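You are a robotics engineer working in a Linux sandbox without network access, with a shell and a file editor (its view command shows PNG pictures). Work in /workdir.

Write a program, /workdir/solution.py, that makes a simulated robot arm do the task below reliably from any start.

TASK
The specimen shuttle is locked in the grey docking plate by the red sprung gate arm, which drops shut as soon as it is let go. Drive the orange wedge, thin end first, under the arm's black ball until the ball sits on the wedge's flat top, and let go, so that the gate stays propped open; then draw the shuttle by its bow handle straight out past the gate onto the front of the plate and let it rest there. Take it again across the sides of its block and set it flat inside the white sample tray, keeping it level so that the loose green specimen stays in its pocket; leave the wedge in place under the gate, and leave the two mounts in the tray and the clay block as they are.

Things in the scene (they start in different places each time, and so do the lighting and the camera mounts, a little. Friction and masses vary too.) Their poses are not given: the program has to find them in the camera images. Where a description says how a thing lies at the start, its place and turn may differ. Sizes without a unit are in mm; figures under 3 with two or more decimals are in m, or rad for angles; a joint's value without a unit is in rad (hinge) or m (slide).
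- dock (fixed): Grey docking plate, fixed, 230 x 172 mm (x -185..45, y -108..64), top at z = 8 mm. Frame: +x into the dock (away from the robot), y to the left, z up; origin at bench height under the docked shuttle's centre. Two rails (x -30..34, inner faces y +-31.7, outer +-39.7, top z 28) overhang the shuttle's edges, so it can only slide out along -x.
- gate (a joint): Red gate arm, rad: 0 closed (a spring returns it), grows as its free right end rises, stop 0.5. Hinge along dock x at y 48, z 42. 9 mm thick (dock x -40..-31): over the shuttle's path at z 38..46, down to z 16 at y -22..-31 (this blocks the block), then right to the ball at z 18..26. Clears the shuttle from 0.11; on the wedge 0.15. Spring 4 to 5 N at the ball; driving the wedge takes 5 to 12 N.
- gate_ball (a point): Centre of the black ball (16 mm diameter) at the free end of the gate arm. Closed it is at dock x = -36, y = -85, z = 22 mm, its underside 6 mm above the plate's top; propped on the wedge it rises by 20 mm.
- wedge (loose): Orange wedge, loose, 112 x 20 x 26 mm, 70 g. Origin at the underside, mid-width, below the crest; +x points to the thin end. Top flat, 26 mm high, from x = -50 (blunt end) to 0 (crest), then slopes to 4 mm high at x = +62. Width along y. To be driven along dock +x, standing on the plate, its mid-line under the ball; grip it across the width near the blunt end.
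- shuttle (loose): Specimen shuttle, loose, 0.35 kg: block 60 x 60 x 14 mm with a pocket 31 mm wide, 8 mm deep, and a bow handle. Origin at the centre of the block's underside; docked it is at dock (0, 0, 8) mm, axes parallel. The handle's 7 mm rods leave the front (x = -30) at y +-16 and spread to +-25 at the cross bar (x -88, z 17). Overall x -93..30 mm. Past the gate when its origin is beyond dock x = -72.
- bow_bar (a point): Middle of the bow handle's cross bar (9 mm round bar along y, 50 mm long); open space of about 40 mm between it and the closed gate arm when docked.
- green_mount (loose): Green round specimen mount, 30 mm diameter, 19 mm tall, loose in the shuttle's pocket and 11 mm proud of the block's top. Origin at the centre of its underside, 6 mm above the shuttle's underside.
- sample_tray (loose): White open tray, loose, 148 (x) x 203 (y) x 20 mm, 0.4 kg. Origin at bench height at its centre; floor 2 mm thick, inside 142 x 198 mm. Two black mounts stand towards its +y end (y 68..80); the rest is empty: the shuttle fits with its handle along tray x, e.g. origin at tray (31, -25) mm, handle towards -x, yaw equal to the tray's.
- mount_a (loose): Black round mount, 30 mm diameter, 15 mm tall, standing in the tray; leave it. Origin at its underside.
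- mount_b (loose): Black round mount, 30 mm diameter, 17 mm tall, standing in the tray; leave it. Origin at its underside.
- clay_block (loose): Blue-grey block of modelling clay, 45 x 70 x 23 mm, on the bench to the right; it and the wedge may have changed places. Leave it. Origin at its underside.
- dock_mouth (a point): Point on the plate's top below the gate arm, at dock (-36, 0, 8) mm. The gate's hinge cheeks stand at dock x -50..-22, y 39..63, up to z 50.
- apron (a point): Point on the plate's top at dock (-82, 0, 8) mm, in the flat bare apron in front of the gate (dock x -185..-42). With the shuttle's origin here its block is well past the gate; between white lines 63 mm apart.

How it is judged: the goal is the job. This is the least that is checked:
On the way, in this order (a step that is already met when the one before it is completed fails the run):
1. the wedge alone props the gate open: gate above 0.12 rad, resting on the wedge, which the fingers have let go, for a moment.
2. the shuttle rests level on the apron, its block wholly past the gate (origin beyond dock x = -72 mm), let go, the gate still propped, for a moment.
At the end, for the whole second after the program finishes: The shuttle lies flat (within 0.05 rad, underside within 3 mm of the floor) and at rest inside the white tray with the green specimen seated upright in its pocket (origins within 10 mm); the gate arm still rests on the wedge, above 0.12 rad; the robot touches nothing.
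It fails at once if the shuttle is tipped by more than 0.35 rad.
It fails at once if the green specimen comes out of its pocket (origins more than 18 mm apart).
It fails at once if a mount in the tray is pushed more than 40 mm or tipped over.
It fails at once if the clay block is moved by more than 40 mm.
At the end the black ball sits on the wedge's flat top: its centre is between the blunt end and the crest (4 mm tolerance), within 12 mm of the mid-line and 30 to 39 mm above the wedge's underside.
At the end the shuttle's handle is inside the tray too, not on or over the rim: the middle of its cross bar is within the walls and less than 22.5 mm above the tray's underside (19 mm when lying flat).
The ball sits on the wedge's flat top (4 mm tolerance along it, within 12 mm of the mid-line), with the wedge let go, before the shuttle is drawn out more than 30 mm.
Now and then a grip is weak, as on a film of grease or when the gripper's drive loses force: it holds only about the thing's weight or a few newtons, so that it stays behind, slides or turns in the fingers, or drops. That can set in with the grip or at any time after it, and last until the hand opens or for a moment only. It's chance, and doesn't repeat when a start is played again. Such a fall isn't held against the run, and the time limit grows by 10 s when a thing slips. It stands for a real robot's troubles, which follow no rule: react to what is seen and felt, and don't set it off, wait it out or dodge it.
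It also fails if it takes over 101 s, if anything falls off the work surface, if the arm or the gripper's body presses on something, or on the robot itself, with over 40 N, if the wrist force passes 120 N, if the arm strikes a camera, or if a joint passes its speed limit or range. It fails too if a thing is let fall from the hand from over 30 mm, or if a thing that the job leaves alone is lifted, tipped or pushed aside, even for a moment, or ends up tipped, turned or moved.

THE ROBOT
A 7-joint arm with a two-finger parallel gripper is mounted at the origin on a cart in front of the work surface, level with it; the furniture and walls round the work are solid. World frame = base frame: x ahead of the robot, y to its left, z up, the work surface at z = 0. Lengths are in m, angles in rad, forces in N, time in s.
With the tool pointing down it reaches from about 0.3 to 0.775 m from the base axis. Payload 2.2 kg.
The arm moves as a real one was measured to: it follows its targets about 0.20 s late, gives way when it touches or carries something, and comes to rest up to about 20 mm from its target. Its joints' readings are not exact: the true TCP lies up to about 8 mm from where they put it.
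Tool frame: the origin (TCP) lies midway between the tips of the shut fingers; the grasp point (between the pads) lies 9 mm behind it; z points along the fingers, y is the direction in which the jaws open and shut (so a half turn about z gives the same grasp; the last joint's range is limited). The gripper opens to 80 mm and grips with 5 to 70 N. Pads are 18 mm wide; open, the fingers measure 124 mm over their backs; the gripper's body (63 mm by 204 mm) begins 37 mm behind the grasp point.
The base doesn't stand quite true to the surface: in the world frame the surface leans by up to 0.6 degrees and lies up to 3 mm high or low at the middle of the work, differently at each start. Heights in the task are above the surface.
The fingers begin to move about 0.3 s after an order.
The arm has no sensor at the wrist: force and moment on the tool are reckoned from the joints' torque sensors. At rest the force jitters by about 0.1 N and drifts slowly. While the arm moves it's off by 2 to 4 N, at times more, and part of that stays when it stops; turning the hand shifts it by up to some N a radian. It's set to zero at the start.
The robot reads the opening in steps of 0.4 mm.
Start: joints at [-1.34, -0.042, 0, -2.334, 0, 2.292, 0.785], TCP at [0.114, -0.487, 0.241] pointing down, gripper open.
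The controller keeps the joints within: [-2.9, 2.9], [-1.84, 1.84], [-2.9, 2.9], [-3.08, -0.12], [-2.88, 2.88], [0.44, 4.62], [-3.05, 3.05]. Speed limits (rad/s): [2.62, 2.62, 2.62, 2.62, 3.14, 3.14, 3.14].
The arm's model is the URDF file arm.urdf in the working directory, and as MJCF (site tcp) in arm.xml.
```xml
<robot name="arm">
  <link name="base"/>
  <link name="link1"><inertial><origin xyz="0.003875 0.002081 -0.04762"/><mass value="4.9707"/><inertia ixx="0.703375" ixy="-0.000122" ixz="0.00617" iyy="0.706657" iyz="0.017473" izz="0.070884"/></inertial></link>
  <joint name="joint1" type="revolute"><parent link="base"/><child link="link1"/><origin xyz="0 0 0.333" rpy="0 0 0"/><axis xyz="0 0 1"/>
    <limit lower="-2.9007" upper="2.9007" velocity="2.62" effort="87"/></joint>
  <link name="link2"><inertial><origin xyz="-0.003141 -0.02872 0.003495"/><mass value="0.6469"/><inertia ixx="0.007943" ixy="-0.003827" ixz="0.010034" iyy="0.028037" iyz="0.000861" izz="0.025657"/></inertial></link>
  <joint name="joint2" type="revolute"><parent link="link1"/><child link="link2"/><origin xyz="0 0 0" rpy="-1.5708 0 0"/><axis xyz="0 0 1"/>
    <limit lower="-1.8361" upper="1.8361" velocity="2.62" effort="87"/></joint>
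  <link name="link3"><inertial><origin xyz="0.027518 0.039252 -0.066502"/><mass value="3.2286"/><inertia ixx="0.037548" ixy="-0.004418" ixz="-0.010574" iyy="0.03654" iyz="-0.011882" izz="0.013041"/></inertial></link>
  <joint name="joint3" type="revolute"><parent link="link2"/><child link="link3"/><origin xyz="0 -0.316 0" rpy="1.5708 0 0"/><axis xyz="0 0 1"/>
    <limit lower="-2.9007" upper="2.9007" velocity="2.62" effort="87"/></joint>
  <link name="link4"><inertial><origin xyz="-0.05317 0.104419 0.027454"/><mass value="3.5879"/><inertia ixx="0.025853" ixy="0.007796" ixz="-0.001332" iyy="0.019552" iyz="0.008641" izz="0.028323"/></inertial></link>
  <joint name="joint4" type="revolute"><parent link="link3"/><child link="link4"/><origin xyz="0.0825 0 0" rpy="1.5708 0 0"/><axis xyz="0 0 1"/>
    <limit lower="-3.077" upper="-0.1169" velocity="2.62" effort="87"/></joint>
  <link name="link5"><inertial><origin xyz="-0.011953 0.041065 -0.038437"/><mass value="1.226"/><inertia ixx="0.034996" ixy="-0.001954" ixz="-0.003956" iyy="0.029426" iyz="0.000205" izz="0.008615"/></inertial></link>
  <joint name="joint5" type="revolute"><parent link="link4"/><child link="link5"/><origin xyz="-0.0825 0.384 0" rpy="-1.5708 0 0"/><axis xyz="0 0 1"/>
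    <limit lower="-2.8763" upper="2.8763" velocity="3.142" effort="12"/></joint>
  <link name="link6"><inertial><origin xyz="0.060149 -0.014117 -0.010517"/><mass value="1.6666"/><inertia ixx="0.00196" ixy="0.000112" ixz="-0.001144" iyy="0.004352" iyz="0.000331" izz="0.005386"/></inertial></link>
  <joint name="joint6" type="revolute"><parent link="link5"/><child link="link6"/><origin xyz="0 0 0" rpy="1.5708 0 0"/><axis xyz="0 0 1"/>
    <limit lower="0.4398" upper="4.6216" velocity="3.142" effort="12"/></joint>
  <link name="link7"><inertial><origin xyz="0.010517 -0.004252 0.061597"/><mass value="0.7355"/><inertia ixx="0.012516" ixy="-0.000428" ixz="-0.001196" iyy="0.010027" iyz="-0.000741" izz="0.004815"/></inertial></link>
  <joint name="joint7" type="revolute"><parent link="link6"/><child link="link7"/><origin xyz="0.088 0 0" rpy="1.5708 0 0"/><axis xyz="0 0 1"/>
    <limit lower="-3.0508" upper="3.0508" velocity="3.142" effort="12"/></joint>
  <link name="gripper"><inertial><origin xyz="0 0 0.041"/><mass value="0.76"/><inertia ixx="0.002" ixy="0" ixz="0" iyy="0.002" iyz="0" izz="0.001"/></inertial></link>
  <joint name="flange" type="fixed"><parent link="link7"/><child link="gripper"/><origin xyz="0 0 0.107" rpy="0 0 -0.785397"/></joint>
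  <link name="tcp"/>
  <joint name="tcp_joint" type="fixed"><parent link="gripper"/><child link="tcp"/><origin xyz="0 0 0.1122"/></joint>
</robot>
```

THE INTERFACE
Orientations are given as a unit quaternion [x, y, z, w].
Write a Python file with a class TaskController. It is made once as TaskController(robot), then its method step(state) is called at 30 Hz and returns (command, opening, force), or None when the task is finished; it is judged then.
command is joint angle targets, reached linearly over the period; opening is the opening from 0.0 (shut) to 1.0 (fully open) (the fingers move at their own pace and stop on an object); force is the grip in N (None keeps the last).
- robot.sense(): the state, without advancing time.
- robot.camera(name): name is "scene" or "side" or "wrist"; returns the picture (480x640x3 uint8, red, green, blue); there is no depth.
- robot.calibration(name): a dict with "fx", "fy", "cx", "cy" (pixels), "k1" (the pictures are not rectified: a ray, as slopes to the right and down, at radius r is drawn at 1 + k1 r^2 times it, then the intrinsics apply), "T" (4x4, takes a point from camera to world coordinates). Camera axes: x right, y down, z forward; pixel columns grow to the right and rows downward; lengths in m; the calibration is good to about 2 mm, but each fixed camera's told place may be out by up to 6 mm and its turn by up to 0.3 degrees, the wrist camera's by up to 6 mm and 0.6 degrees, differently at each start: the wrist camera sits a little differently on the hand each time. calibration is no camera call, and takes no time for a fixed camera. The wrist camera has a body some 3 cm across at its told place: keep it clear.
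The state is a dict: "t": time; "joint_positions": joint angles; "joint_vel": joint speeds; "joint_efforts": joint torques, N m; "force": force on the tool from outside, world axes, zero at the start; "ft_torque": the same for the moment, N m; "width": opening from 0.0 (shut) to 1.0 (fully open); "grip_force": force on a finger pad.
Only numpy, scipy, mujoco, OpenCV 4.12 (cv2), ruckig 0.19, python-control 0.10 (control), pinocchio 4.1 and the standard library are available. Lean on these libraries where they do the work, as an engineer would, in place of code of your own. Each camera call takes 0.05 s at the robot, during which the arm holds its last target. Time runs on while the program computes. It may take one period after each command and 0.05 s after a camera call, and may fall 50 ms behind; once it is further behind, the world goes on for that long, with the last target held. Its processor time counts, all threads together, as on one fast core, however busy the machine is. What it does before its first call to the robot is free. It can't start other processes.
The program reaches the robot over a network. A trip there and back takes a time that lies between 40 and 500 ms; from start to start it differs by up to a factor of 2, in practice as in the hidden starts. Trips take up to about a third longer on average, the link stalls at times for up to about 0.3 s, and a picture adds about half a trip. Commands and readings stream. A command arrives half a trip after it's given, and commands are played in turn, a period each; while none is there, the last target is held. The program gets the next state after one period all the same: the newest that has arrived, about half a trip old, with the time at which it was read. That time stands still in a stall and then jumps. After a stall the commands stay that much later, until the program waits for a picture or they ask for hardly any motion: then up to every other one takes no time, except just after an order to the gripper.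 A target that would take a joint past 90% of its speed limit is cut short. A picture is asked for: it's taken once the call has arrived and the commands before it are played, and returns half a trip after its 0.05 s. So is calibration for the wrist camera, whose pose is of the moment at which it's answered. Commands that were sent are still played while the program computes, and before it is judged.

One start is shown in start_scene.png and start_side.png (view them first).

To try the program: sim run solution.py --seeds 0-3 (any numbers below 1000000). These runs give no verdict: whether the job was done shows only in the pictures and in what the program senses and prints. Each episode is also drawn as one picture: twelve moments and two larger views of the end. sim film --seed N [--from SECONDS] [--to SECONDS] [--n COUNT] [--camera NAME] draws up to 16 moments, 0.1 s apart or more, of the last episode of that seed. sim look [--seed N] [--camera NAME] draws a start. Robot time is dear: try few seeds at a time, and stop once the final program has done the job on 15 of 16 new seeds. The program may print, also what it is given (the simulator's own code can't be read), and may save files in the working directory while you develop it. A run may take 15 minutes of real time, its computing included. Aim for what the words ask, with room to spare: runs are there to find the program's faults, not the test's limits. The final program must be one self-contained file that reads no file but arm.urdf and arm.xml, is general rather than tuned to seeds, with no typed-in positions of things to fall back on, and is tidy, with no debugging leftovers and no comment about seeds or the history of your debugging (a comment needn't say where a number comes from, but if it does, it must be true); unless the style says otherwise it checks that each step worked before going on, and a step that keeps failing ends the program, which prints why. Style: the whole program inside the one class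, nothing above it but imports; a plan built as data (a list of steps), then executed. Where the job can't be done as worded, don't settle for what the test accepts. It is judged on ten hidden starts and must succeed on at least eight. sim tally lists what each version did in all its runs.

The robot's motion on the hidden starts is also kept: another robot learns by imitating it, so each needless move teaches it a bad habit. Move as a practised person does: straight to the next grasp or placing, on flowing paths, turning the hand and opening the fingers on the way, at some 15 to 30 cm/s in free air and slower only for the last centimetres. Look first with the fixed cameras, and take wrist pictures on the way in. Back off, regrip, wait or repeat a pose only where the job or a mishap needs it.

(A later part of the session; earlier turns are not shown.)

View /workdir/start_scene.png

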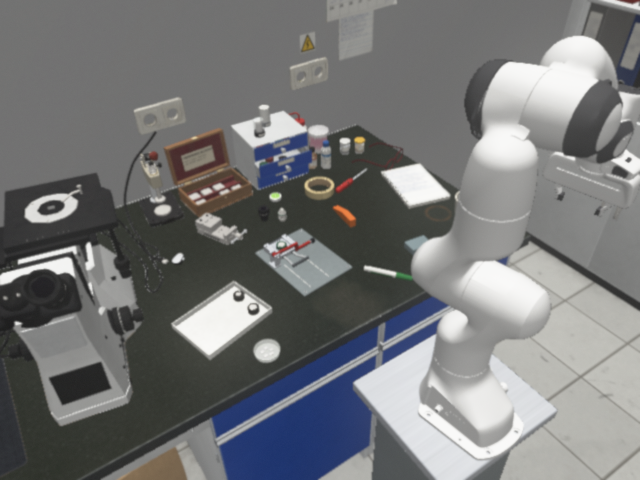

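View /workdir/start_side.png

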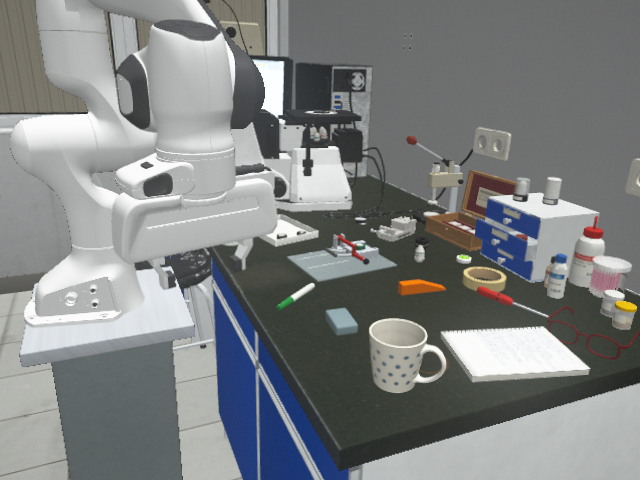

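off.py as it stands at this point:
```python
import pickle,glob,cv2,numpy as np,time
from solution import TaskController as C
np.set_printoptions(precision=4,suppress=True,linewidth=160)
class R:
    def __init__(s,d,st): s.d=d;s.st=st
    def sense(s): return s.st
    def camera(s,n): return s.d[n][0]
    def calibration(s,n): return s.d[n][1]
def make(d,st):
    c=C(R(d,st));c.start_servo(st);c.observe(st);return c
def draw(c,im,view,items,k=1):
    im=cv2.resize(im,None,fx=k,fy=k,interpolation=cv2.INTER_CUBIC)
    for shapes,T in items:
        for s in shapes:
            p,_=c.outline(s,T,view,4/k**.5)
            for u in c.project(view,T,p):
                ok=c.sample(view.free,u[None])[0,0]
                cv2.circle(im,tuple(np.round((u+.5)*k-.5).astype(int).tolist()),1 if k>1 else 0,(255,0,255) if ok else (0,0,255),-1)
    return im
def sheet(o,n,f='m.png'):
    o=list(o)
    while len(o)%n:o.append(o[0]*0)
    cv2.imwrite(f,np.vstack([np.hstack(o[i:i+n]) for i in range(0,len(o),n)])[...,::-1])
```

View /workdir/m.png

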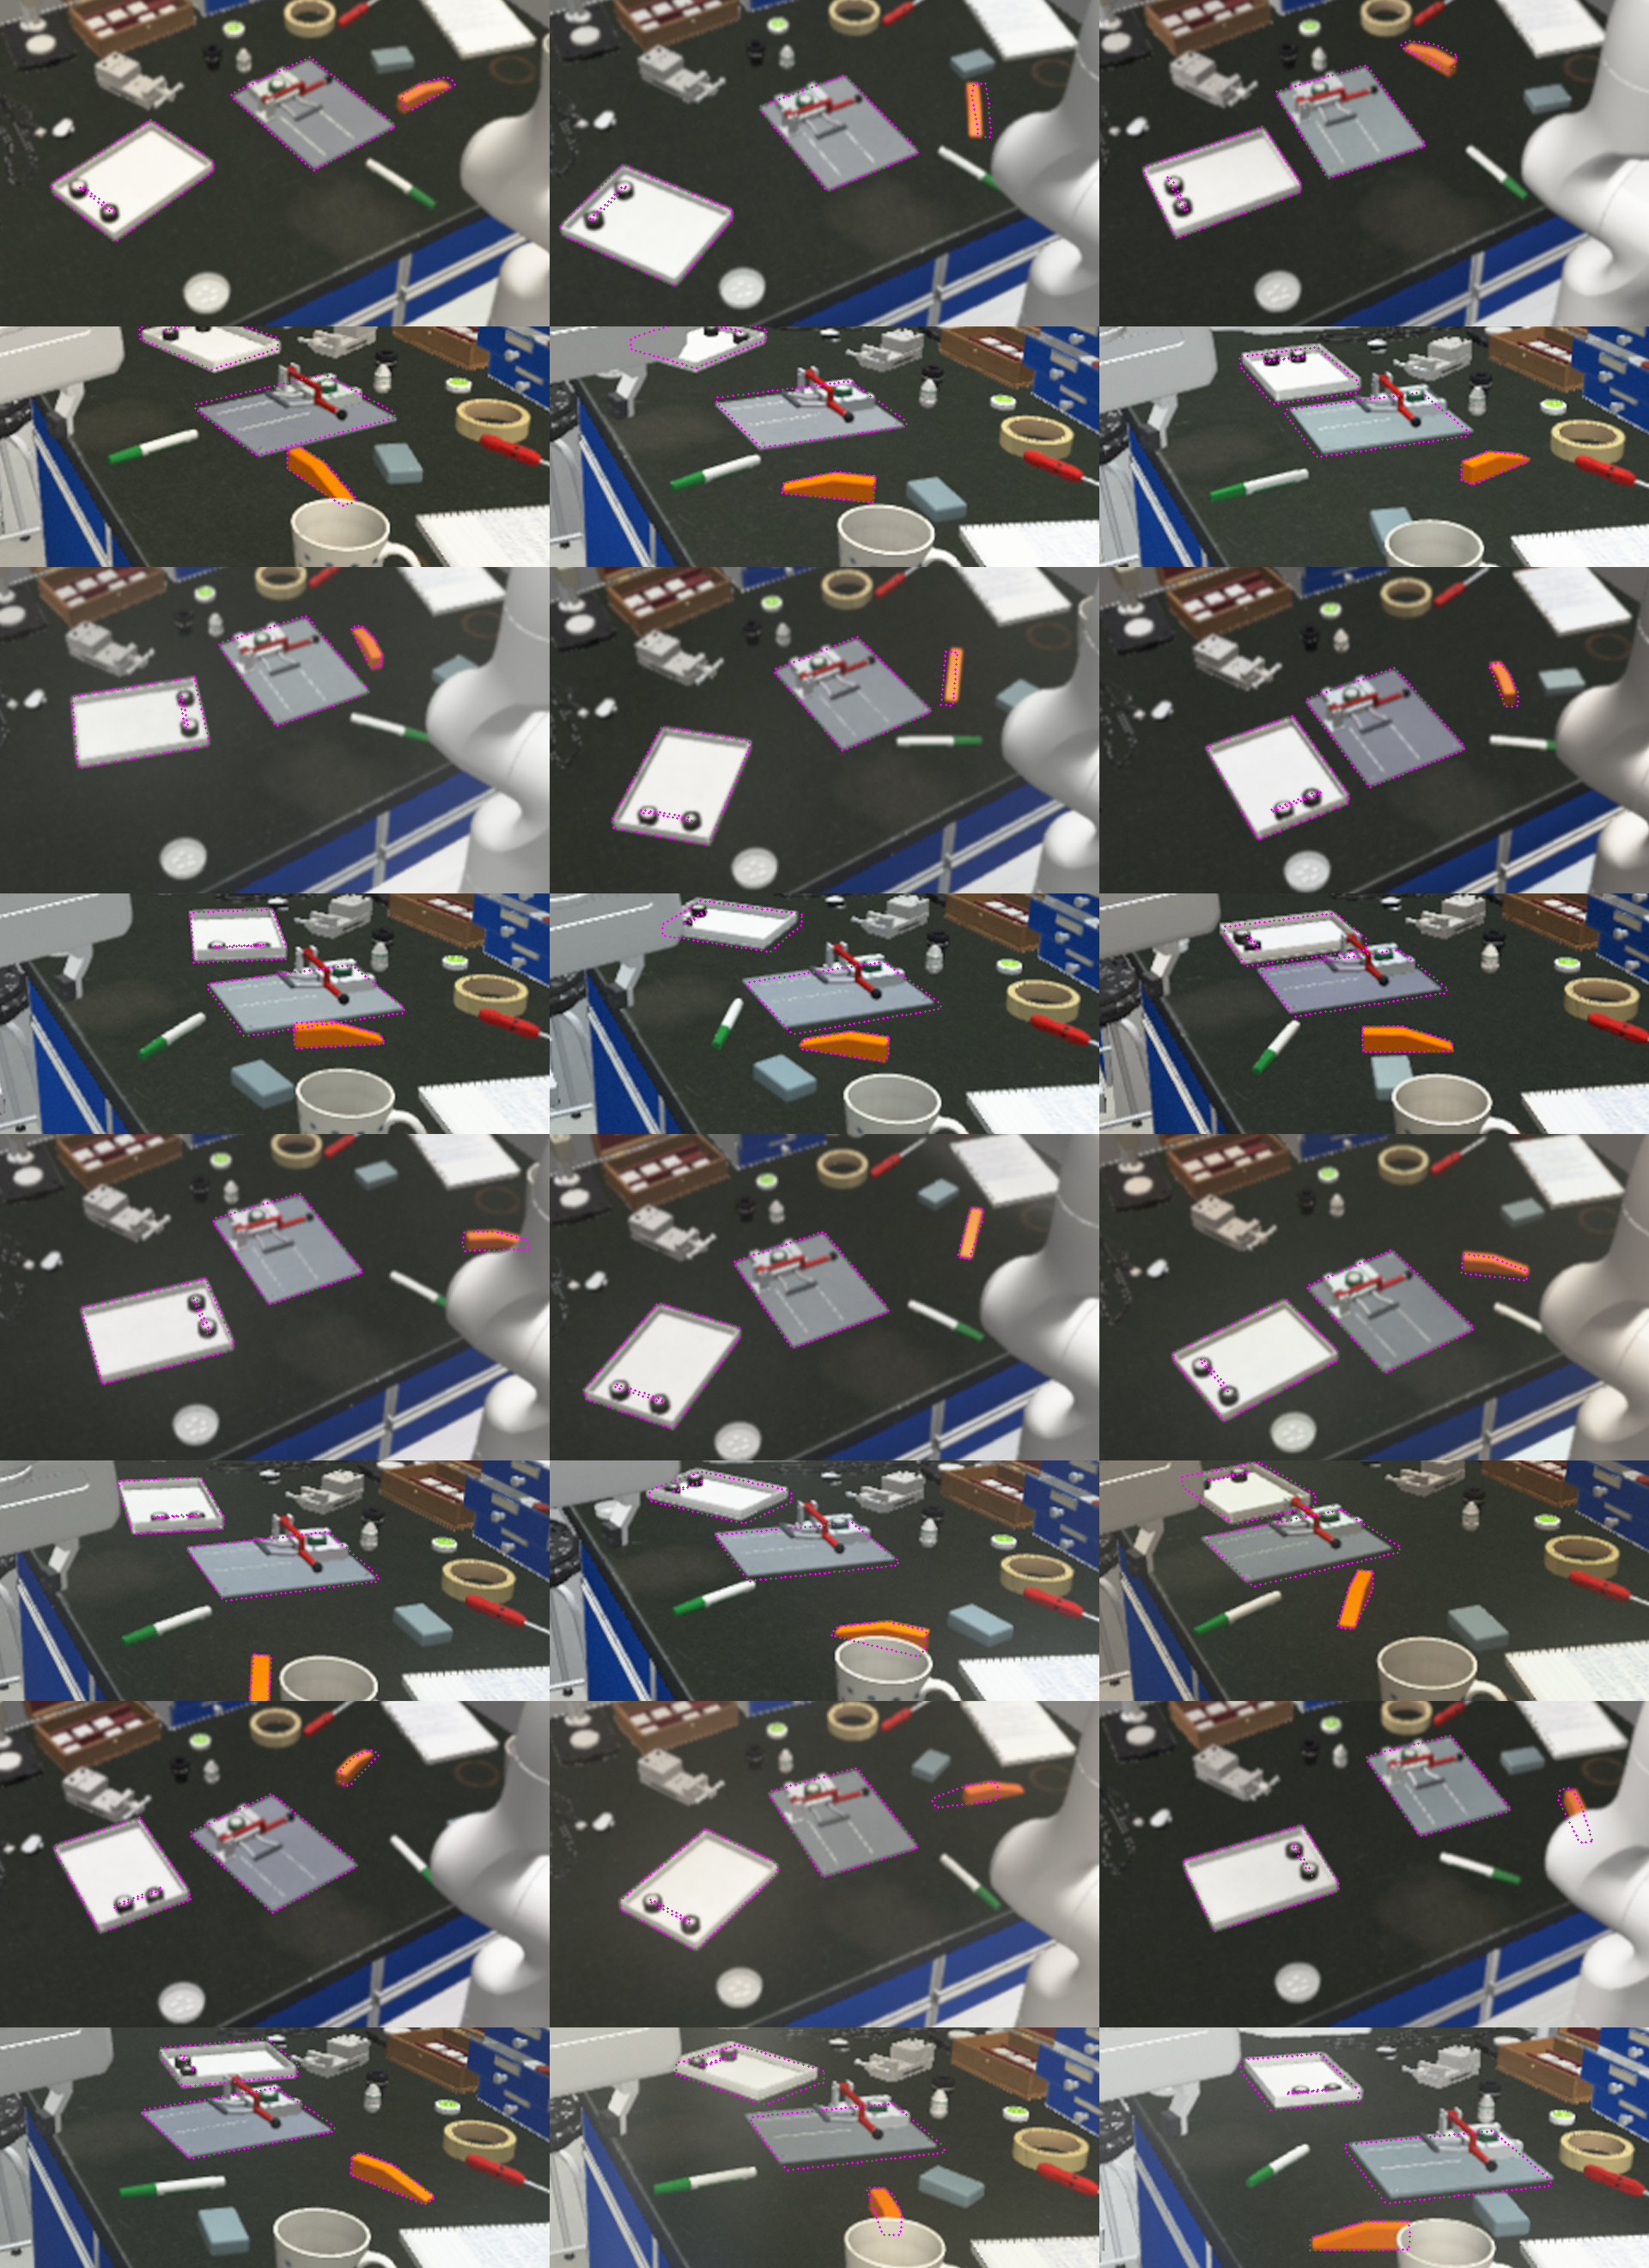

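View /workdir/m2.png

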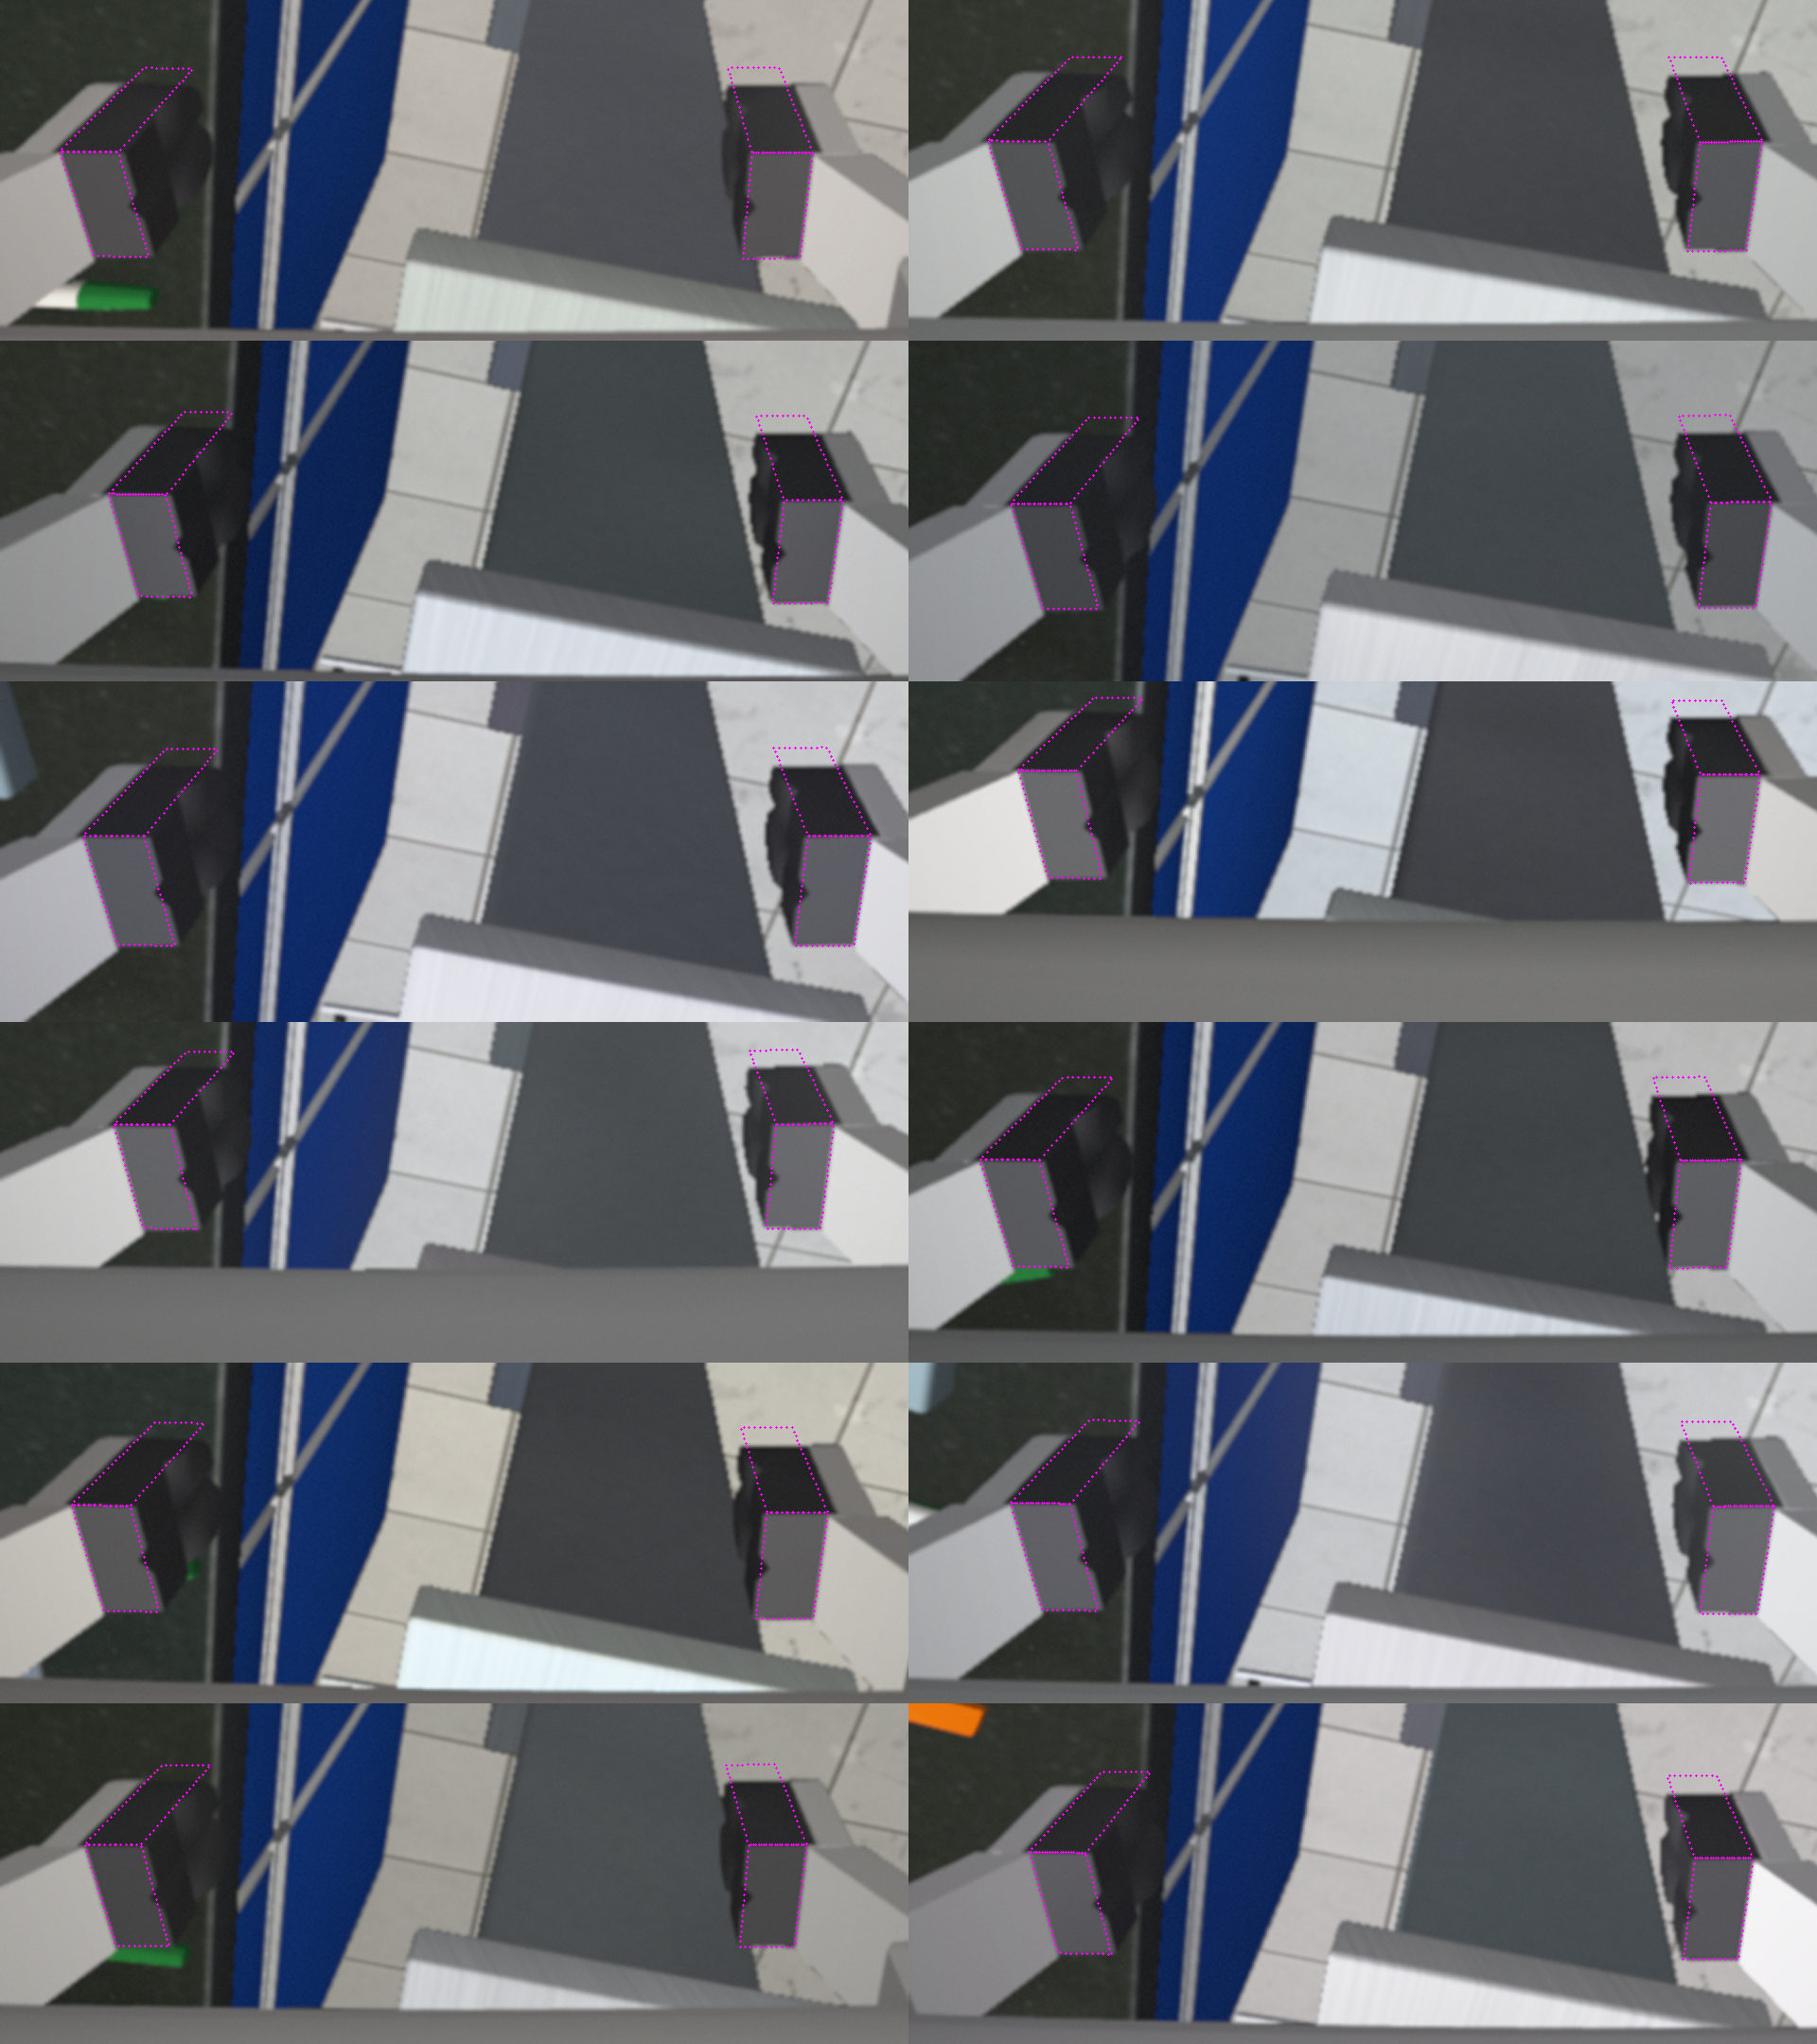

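```bash
cd /workdir; cat > t2.py <<'E'
from off import *
from scipy.optimize import least_squares
S=[]
for f in sorted(glob.glob('data/s*')):
    log,p=pickle.load(open(f,'rb'))
    d={x[0]:(x[1],x[4]) for x in p[:3]};c=make(d,p[0][3]);c.calibrate_wrist()
    told=np.linalg.inv(c.hand())@c.lens['T']
    dock,tray=c.find_dock_and_tray(c.fixed_view('scene'));V=[]
    for x in [p[0]]+p[3:]:
        c.state=x[3];V.append((c.make_view(x[1],c.lens,c.hand()@c.mount),c.hand(),c.width(),x[1],x[3]))
    S.append((c,told,dock,V))
def segs(g,w):
    a,h,y0,y1,b,y2,y3=g;o=[]
    for s in(-1,1):
        Y=lambda y:s*(w*500+y)
        o+=[((a,Y(y1),h),(-a,Y(y1),h)),((a,Y(y0+1),h),(a,Y(y1),h)),((-a,Y(y0+1),h),(-a,Y(y1),h)),((b,Y(2),0),(b,Y(y2+3),0)),((b,Y(y2),0),(a,Y(y3),h))]
        if s==1 and w>.01:o+=[((a,Y(y0),h),(2,Y(y0),h)),((-a,Y(y0),h),(-2,Y(y0),h))]
    o=np.array(o)*1e-3;u=np.linspace(.15,.85,8)[:,None,None]
    return (o[:,0]*(1-u)+o[:,1]*u).reshape(-1,3),np.tile(o[:,1]-o[:,0],(8,1))
def mount(k,x): 
    c,told=S[k][:2];return told@c.pose(*x[7+6*k:13+6*k]*1e-3)
x=np.r_[8.75,16,0,7.6,8.5,8,8.3,np.zeros(12)]
for k,(c,told,_,V) in enumerate(S): x[7+6*k:13+6*k]=c.coordinates(np.linalg.inv(told)@c.pose(z=-.002)@c.mount)*1e3
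for rad in (7,5,4,3,3):
    obs=[]
    for k,(c,told,_,V) in enumerate(S):
        for v,H,w,im,st in V[:8]+V[-1:]:
            v=v._replace(T=mount(k,x));P,D=segs(x[:7],w);u=c.project(v,np.eye(4),P);t=c.project(v,np.eye(4),P+D*.01)-u;n=t[:,::-1]*[1,-1]/np.linalg.norm(t,axis=1)[:,None]
            off=np.arange(-rad-1,rad+1.1,.125);pr=c.sample(v.channels['light'],u[:,None]+off[:,None]*n[:,None]);e=abs(pr[:,16:]-pr[:,:-16])
            obs.append((k,v,w,u+n*off[8+e.argmax(1)][:,None],n,(e.max(1)>.08)&(u[:,0]>4)))
    def res(x):
        return np.concatenate([((c.project(v._replace(T=mount(k,x)),np.eye(4),segs(x[:7],w)[0])-u)*n).sum(1)[ok] for k,v,w,u,n,ok in obs]+[x[10:13]*.1,x[16:19]*.1,x[7:10]*.01,x[13:16]*.01])
    r=least_squares(res,x,loss='cauchy',f_scale=.7);x=r.x
    print(x[:7],x[7:13],x[13:],np.median(abs(r.fun)))
o=[]
for k,(c,told,dock,V) in enumerate(S):
  for name,m in (('first',c.mount.copy()),('new',mount(k,x))):
    print(name,(m[:3,3]-told[:3,3])*1e3)
    for v,H,w,im,st in V[1:6]+V[-1:]:
        c.state=st;v=c.masked(v._replace(T=H@m),c.gripper_shapes(),H);c.dock=dock.copy()
        sh=c.dock_shapes+c.ball_shapes[True]
        T,q=c.locate(sh,dock,v,.018,0,(0.01, 0.01, 0.008, 0.05, 0.015, 0.015));print(c.coordinates(T)*1e3,round(q,2),end=' ')
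        T2,q=c.locate(c.shuttle_shapes,T@c.pose(z=.008),v,.004,0,(0.005, 0.005, 0.001, 0.03, 0.003, 0.003));print((c.coordinates(np.linalg.inv(T)@T2)*1e3).round(1),round(q,2))
        if name=='new':o.append(draw(c,im,v,[(sh,T),(c.shuttle_shapes,T2),(c.gripper_shapes(),H)]))
sheet(o,3)
E
python t2.py
```

View /workdir/m.png

```text
[ 8.8242 15.0726 -0.7355  7.5946  7.8954  9.0269  8.6402] [ 2.8655 -3.8595  4.5047  4.6296  2.7019  1.5808] [-3.6606 -4.8504  5.0654  5.6447  7.2724  2.6829] 0.25194378132994055
[ 8.8127 14.907  -0.7463  7.5887  8.055   8.9515  8.5894] [ 2.8857 -3.884   4.6663  4.7709  2.5325  1.7571] [-3.5702 -4.8395  5.2589  6.1837  6.508   3.0216] 0.26020440209208645
[ 8.8067 14.8826 -0.7387  7.5969  8.088   8.9432  8.6029] [ 2.9275 -3.8144  4.634   4.8927  2.2432  2.6746] [-3.5797 -4.8067  5.2412  6.1915  6.6166  3.5396] 0.25294170542003214
[ 8.8074 14.9084 -0.7446  7.5913  8.0646  8.9401  8.6098] [ 2.8921 -3.8148  4.6172  4.759   2.5021  2.5561] [-3.5725 -4.7877  5.222   6.1915  6.5552  3.6011] 0.2535789181486693
[ 8.8063 14.8972 -0.7397  7.5922  8.0796  8.9477  8.6016] [ 2.9162 -3.8194  4.6368  4.8953  2.3185  2.5046] [-3.566  -4.8106  5.2285  6.2791  6.5175  3.4529] 0.25313046934407324
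first [ 2.1169 -2.9633 -2.8501]
[655.1102 -31.3776  -8.6034 106.8719  -2.6032  -2.0658] 0.84 [-4. -4.  8.  0.  0. -0.] 0.0
[659.3377 -34.652   -0.3851 111.3247  -2.562  -16.0965] 0.65 [ -0.3  -1.5   8.3 -12.6   0.5  -0.2] 0.68
[659.9531 -34.016    0.3283 109.175   -0.0592  -8.9427] 0.86 [ 0.1 -0.2  9.2 -2.3  0.   0. ] 0.57
[661.5738 -35.6521   0.5618 111.7879  -3.7194 -19.2848] 0.91 [-0.2  1.7  8.9 12.1 -0.4  0.4] 0.54
[662.3346 -31.8114   1.34   111.5288  -5.6649 -10.5901] 0.88 [-0.5 -0.8  7.8 -9.4  0.3 -0.6] 0.56
[663.5438 -34.2585   2.3781 111.0556  -8.2405  -5.3077] 0.8 [-0.   1.   7.4  8.8  0.2 -0. ] 0.68
new [ 2.0903 -2.9124 -5.634 ]
[655.9688 -31.6475 -11.4931 106.1751  -3.6685  -2.3836] 0.79 [-4. -4.  8.  0.  0.  0.] 0.0
[659.9054 -34.8724  -3.1856 110.1228  -4.756  -17.2918] 0.65 [ -0.3  -1.4   8.3 -12.4   0.5  -0.2] 0.67
[660.3519 -34.1557  -2.4654 107.8391  -2.513  -10.138 ] 0.86 [ 0.1 -0.2  9.2 -2.   0.   0. ] 0.57
[661.7301 -35.3228  -2.4163 110.1378  -3.2725 -17.9327] 0.9 [-0.5  1.6  8.9 11.6 -0.4  0.4] 0.53
[662.1963 -32.3797  -1.6979 110.3582  -4.6921 -12.3714] 0.87 [-0.5 -0.8  7.8 -9.4  0.3 -0.6] 0.57
[663.035  -34.2512  -1.0623 110.2037  -6.4838  -6.1017] 0.81 [0.2 1.  7.2 9.7 0.3 0.2] 0.64
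first [ 2.7838  3.153  -3.9398]
[ 665.5989  -64.7886   -3.7152 -111.3834    1.3984  -11.5157] 0.94 [-0.  0.  8.  0.  0. -0.] 0.0
[ 668.4346  -66.7501    3.857  -114.4923  -10.5344   -8.4817] 0.88 [-0.4 -3.   7.4 -0.1 -0.2 -0.1] 0.78
[ 668.7935  -66.1601    5.107  -115.3745  -12.2652    5.1342] 0.92 [-0.   1.6  7.6  8.4  0.8  0. ] 0.5
[ 669.9715  -68.9295    3.2344 -115.8594   -3.5001  -17.8157] 0.92 [ 0.3  2.   8.6 15.7 -0.5  0.6] 0.5
[ 672.0393  -64.2317    5.3401 -111.0299   -8.3147  -11.1539] 0.9 [-0.9 -0.2  6.9 -9.3 -0.1 -0.4] 0.68
[ 672.3695  -66.9273    6.5638 -113.669   -16.005     1.4155] 0.95 [ 0.5  1.7  7.5 10.4 -0.   0.1] 0.7
new [ 2.8315  3.5705 -6.5138]
[ 666.4923  -65.0811   -6.8712 -110.139    -1.1051  -12.7464] 0.94 [-0.  0.  8.  0.  0. -0.] 0.0
[ 669.2721  -67.0586    1.2026 -113.8983  -14.4341  -10.2075] 0.88 [-0.4 -3.   7.4  2.  -0.2 -0.1] 0.79
[ 669.5309  -66.3694    2.6441 -114.7454  -16.5884    2.2565] 0.92 [-0.1  1.6  7.6  8.6  0.7  0. ] 0.51
[ 670.2157  -68.0796    0.6126 -115.1431   -7.5802  -12.4789] 0.91 [ 0.3  2.   8.6 15.6 -0.5  0.6] 0.52
[ 671.6207  -64.9316    2.2119 -111.0059   -6.7108  -13.4383] 0.9 [-0.7 -0.   6.9 -7.5 -0.1 -0.4] 0.74
[ 671.5764  -66.4308    3.2215 -112.8905  -13.505     4.5654] 0.94 [ 0.6  1.8  7.3 12.4  0.1  0.2] 0.66
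```

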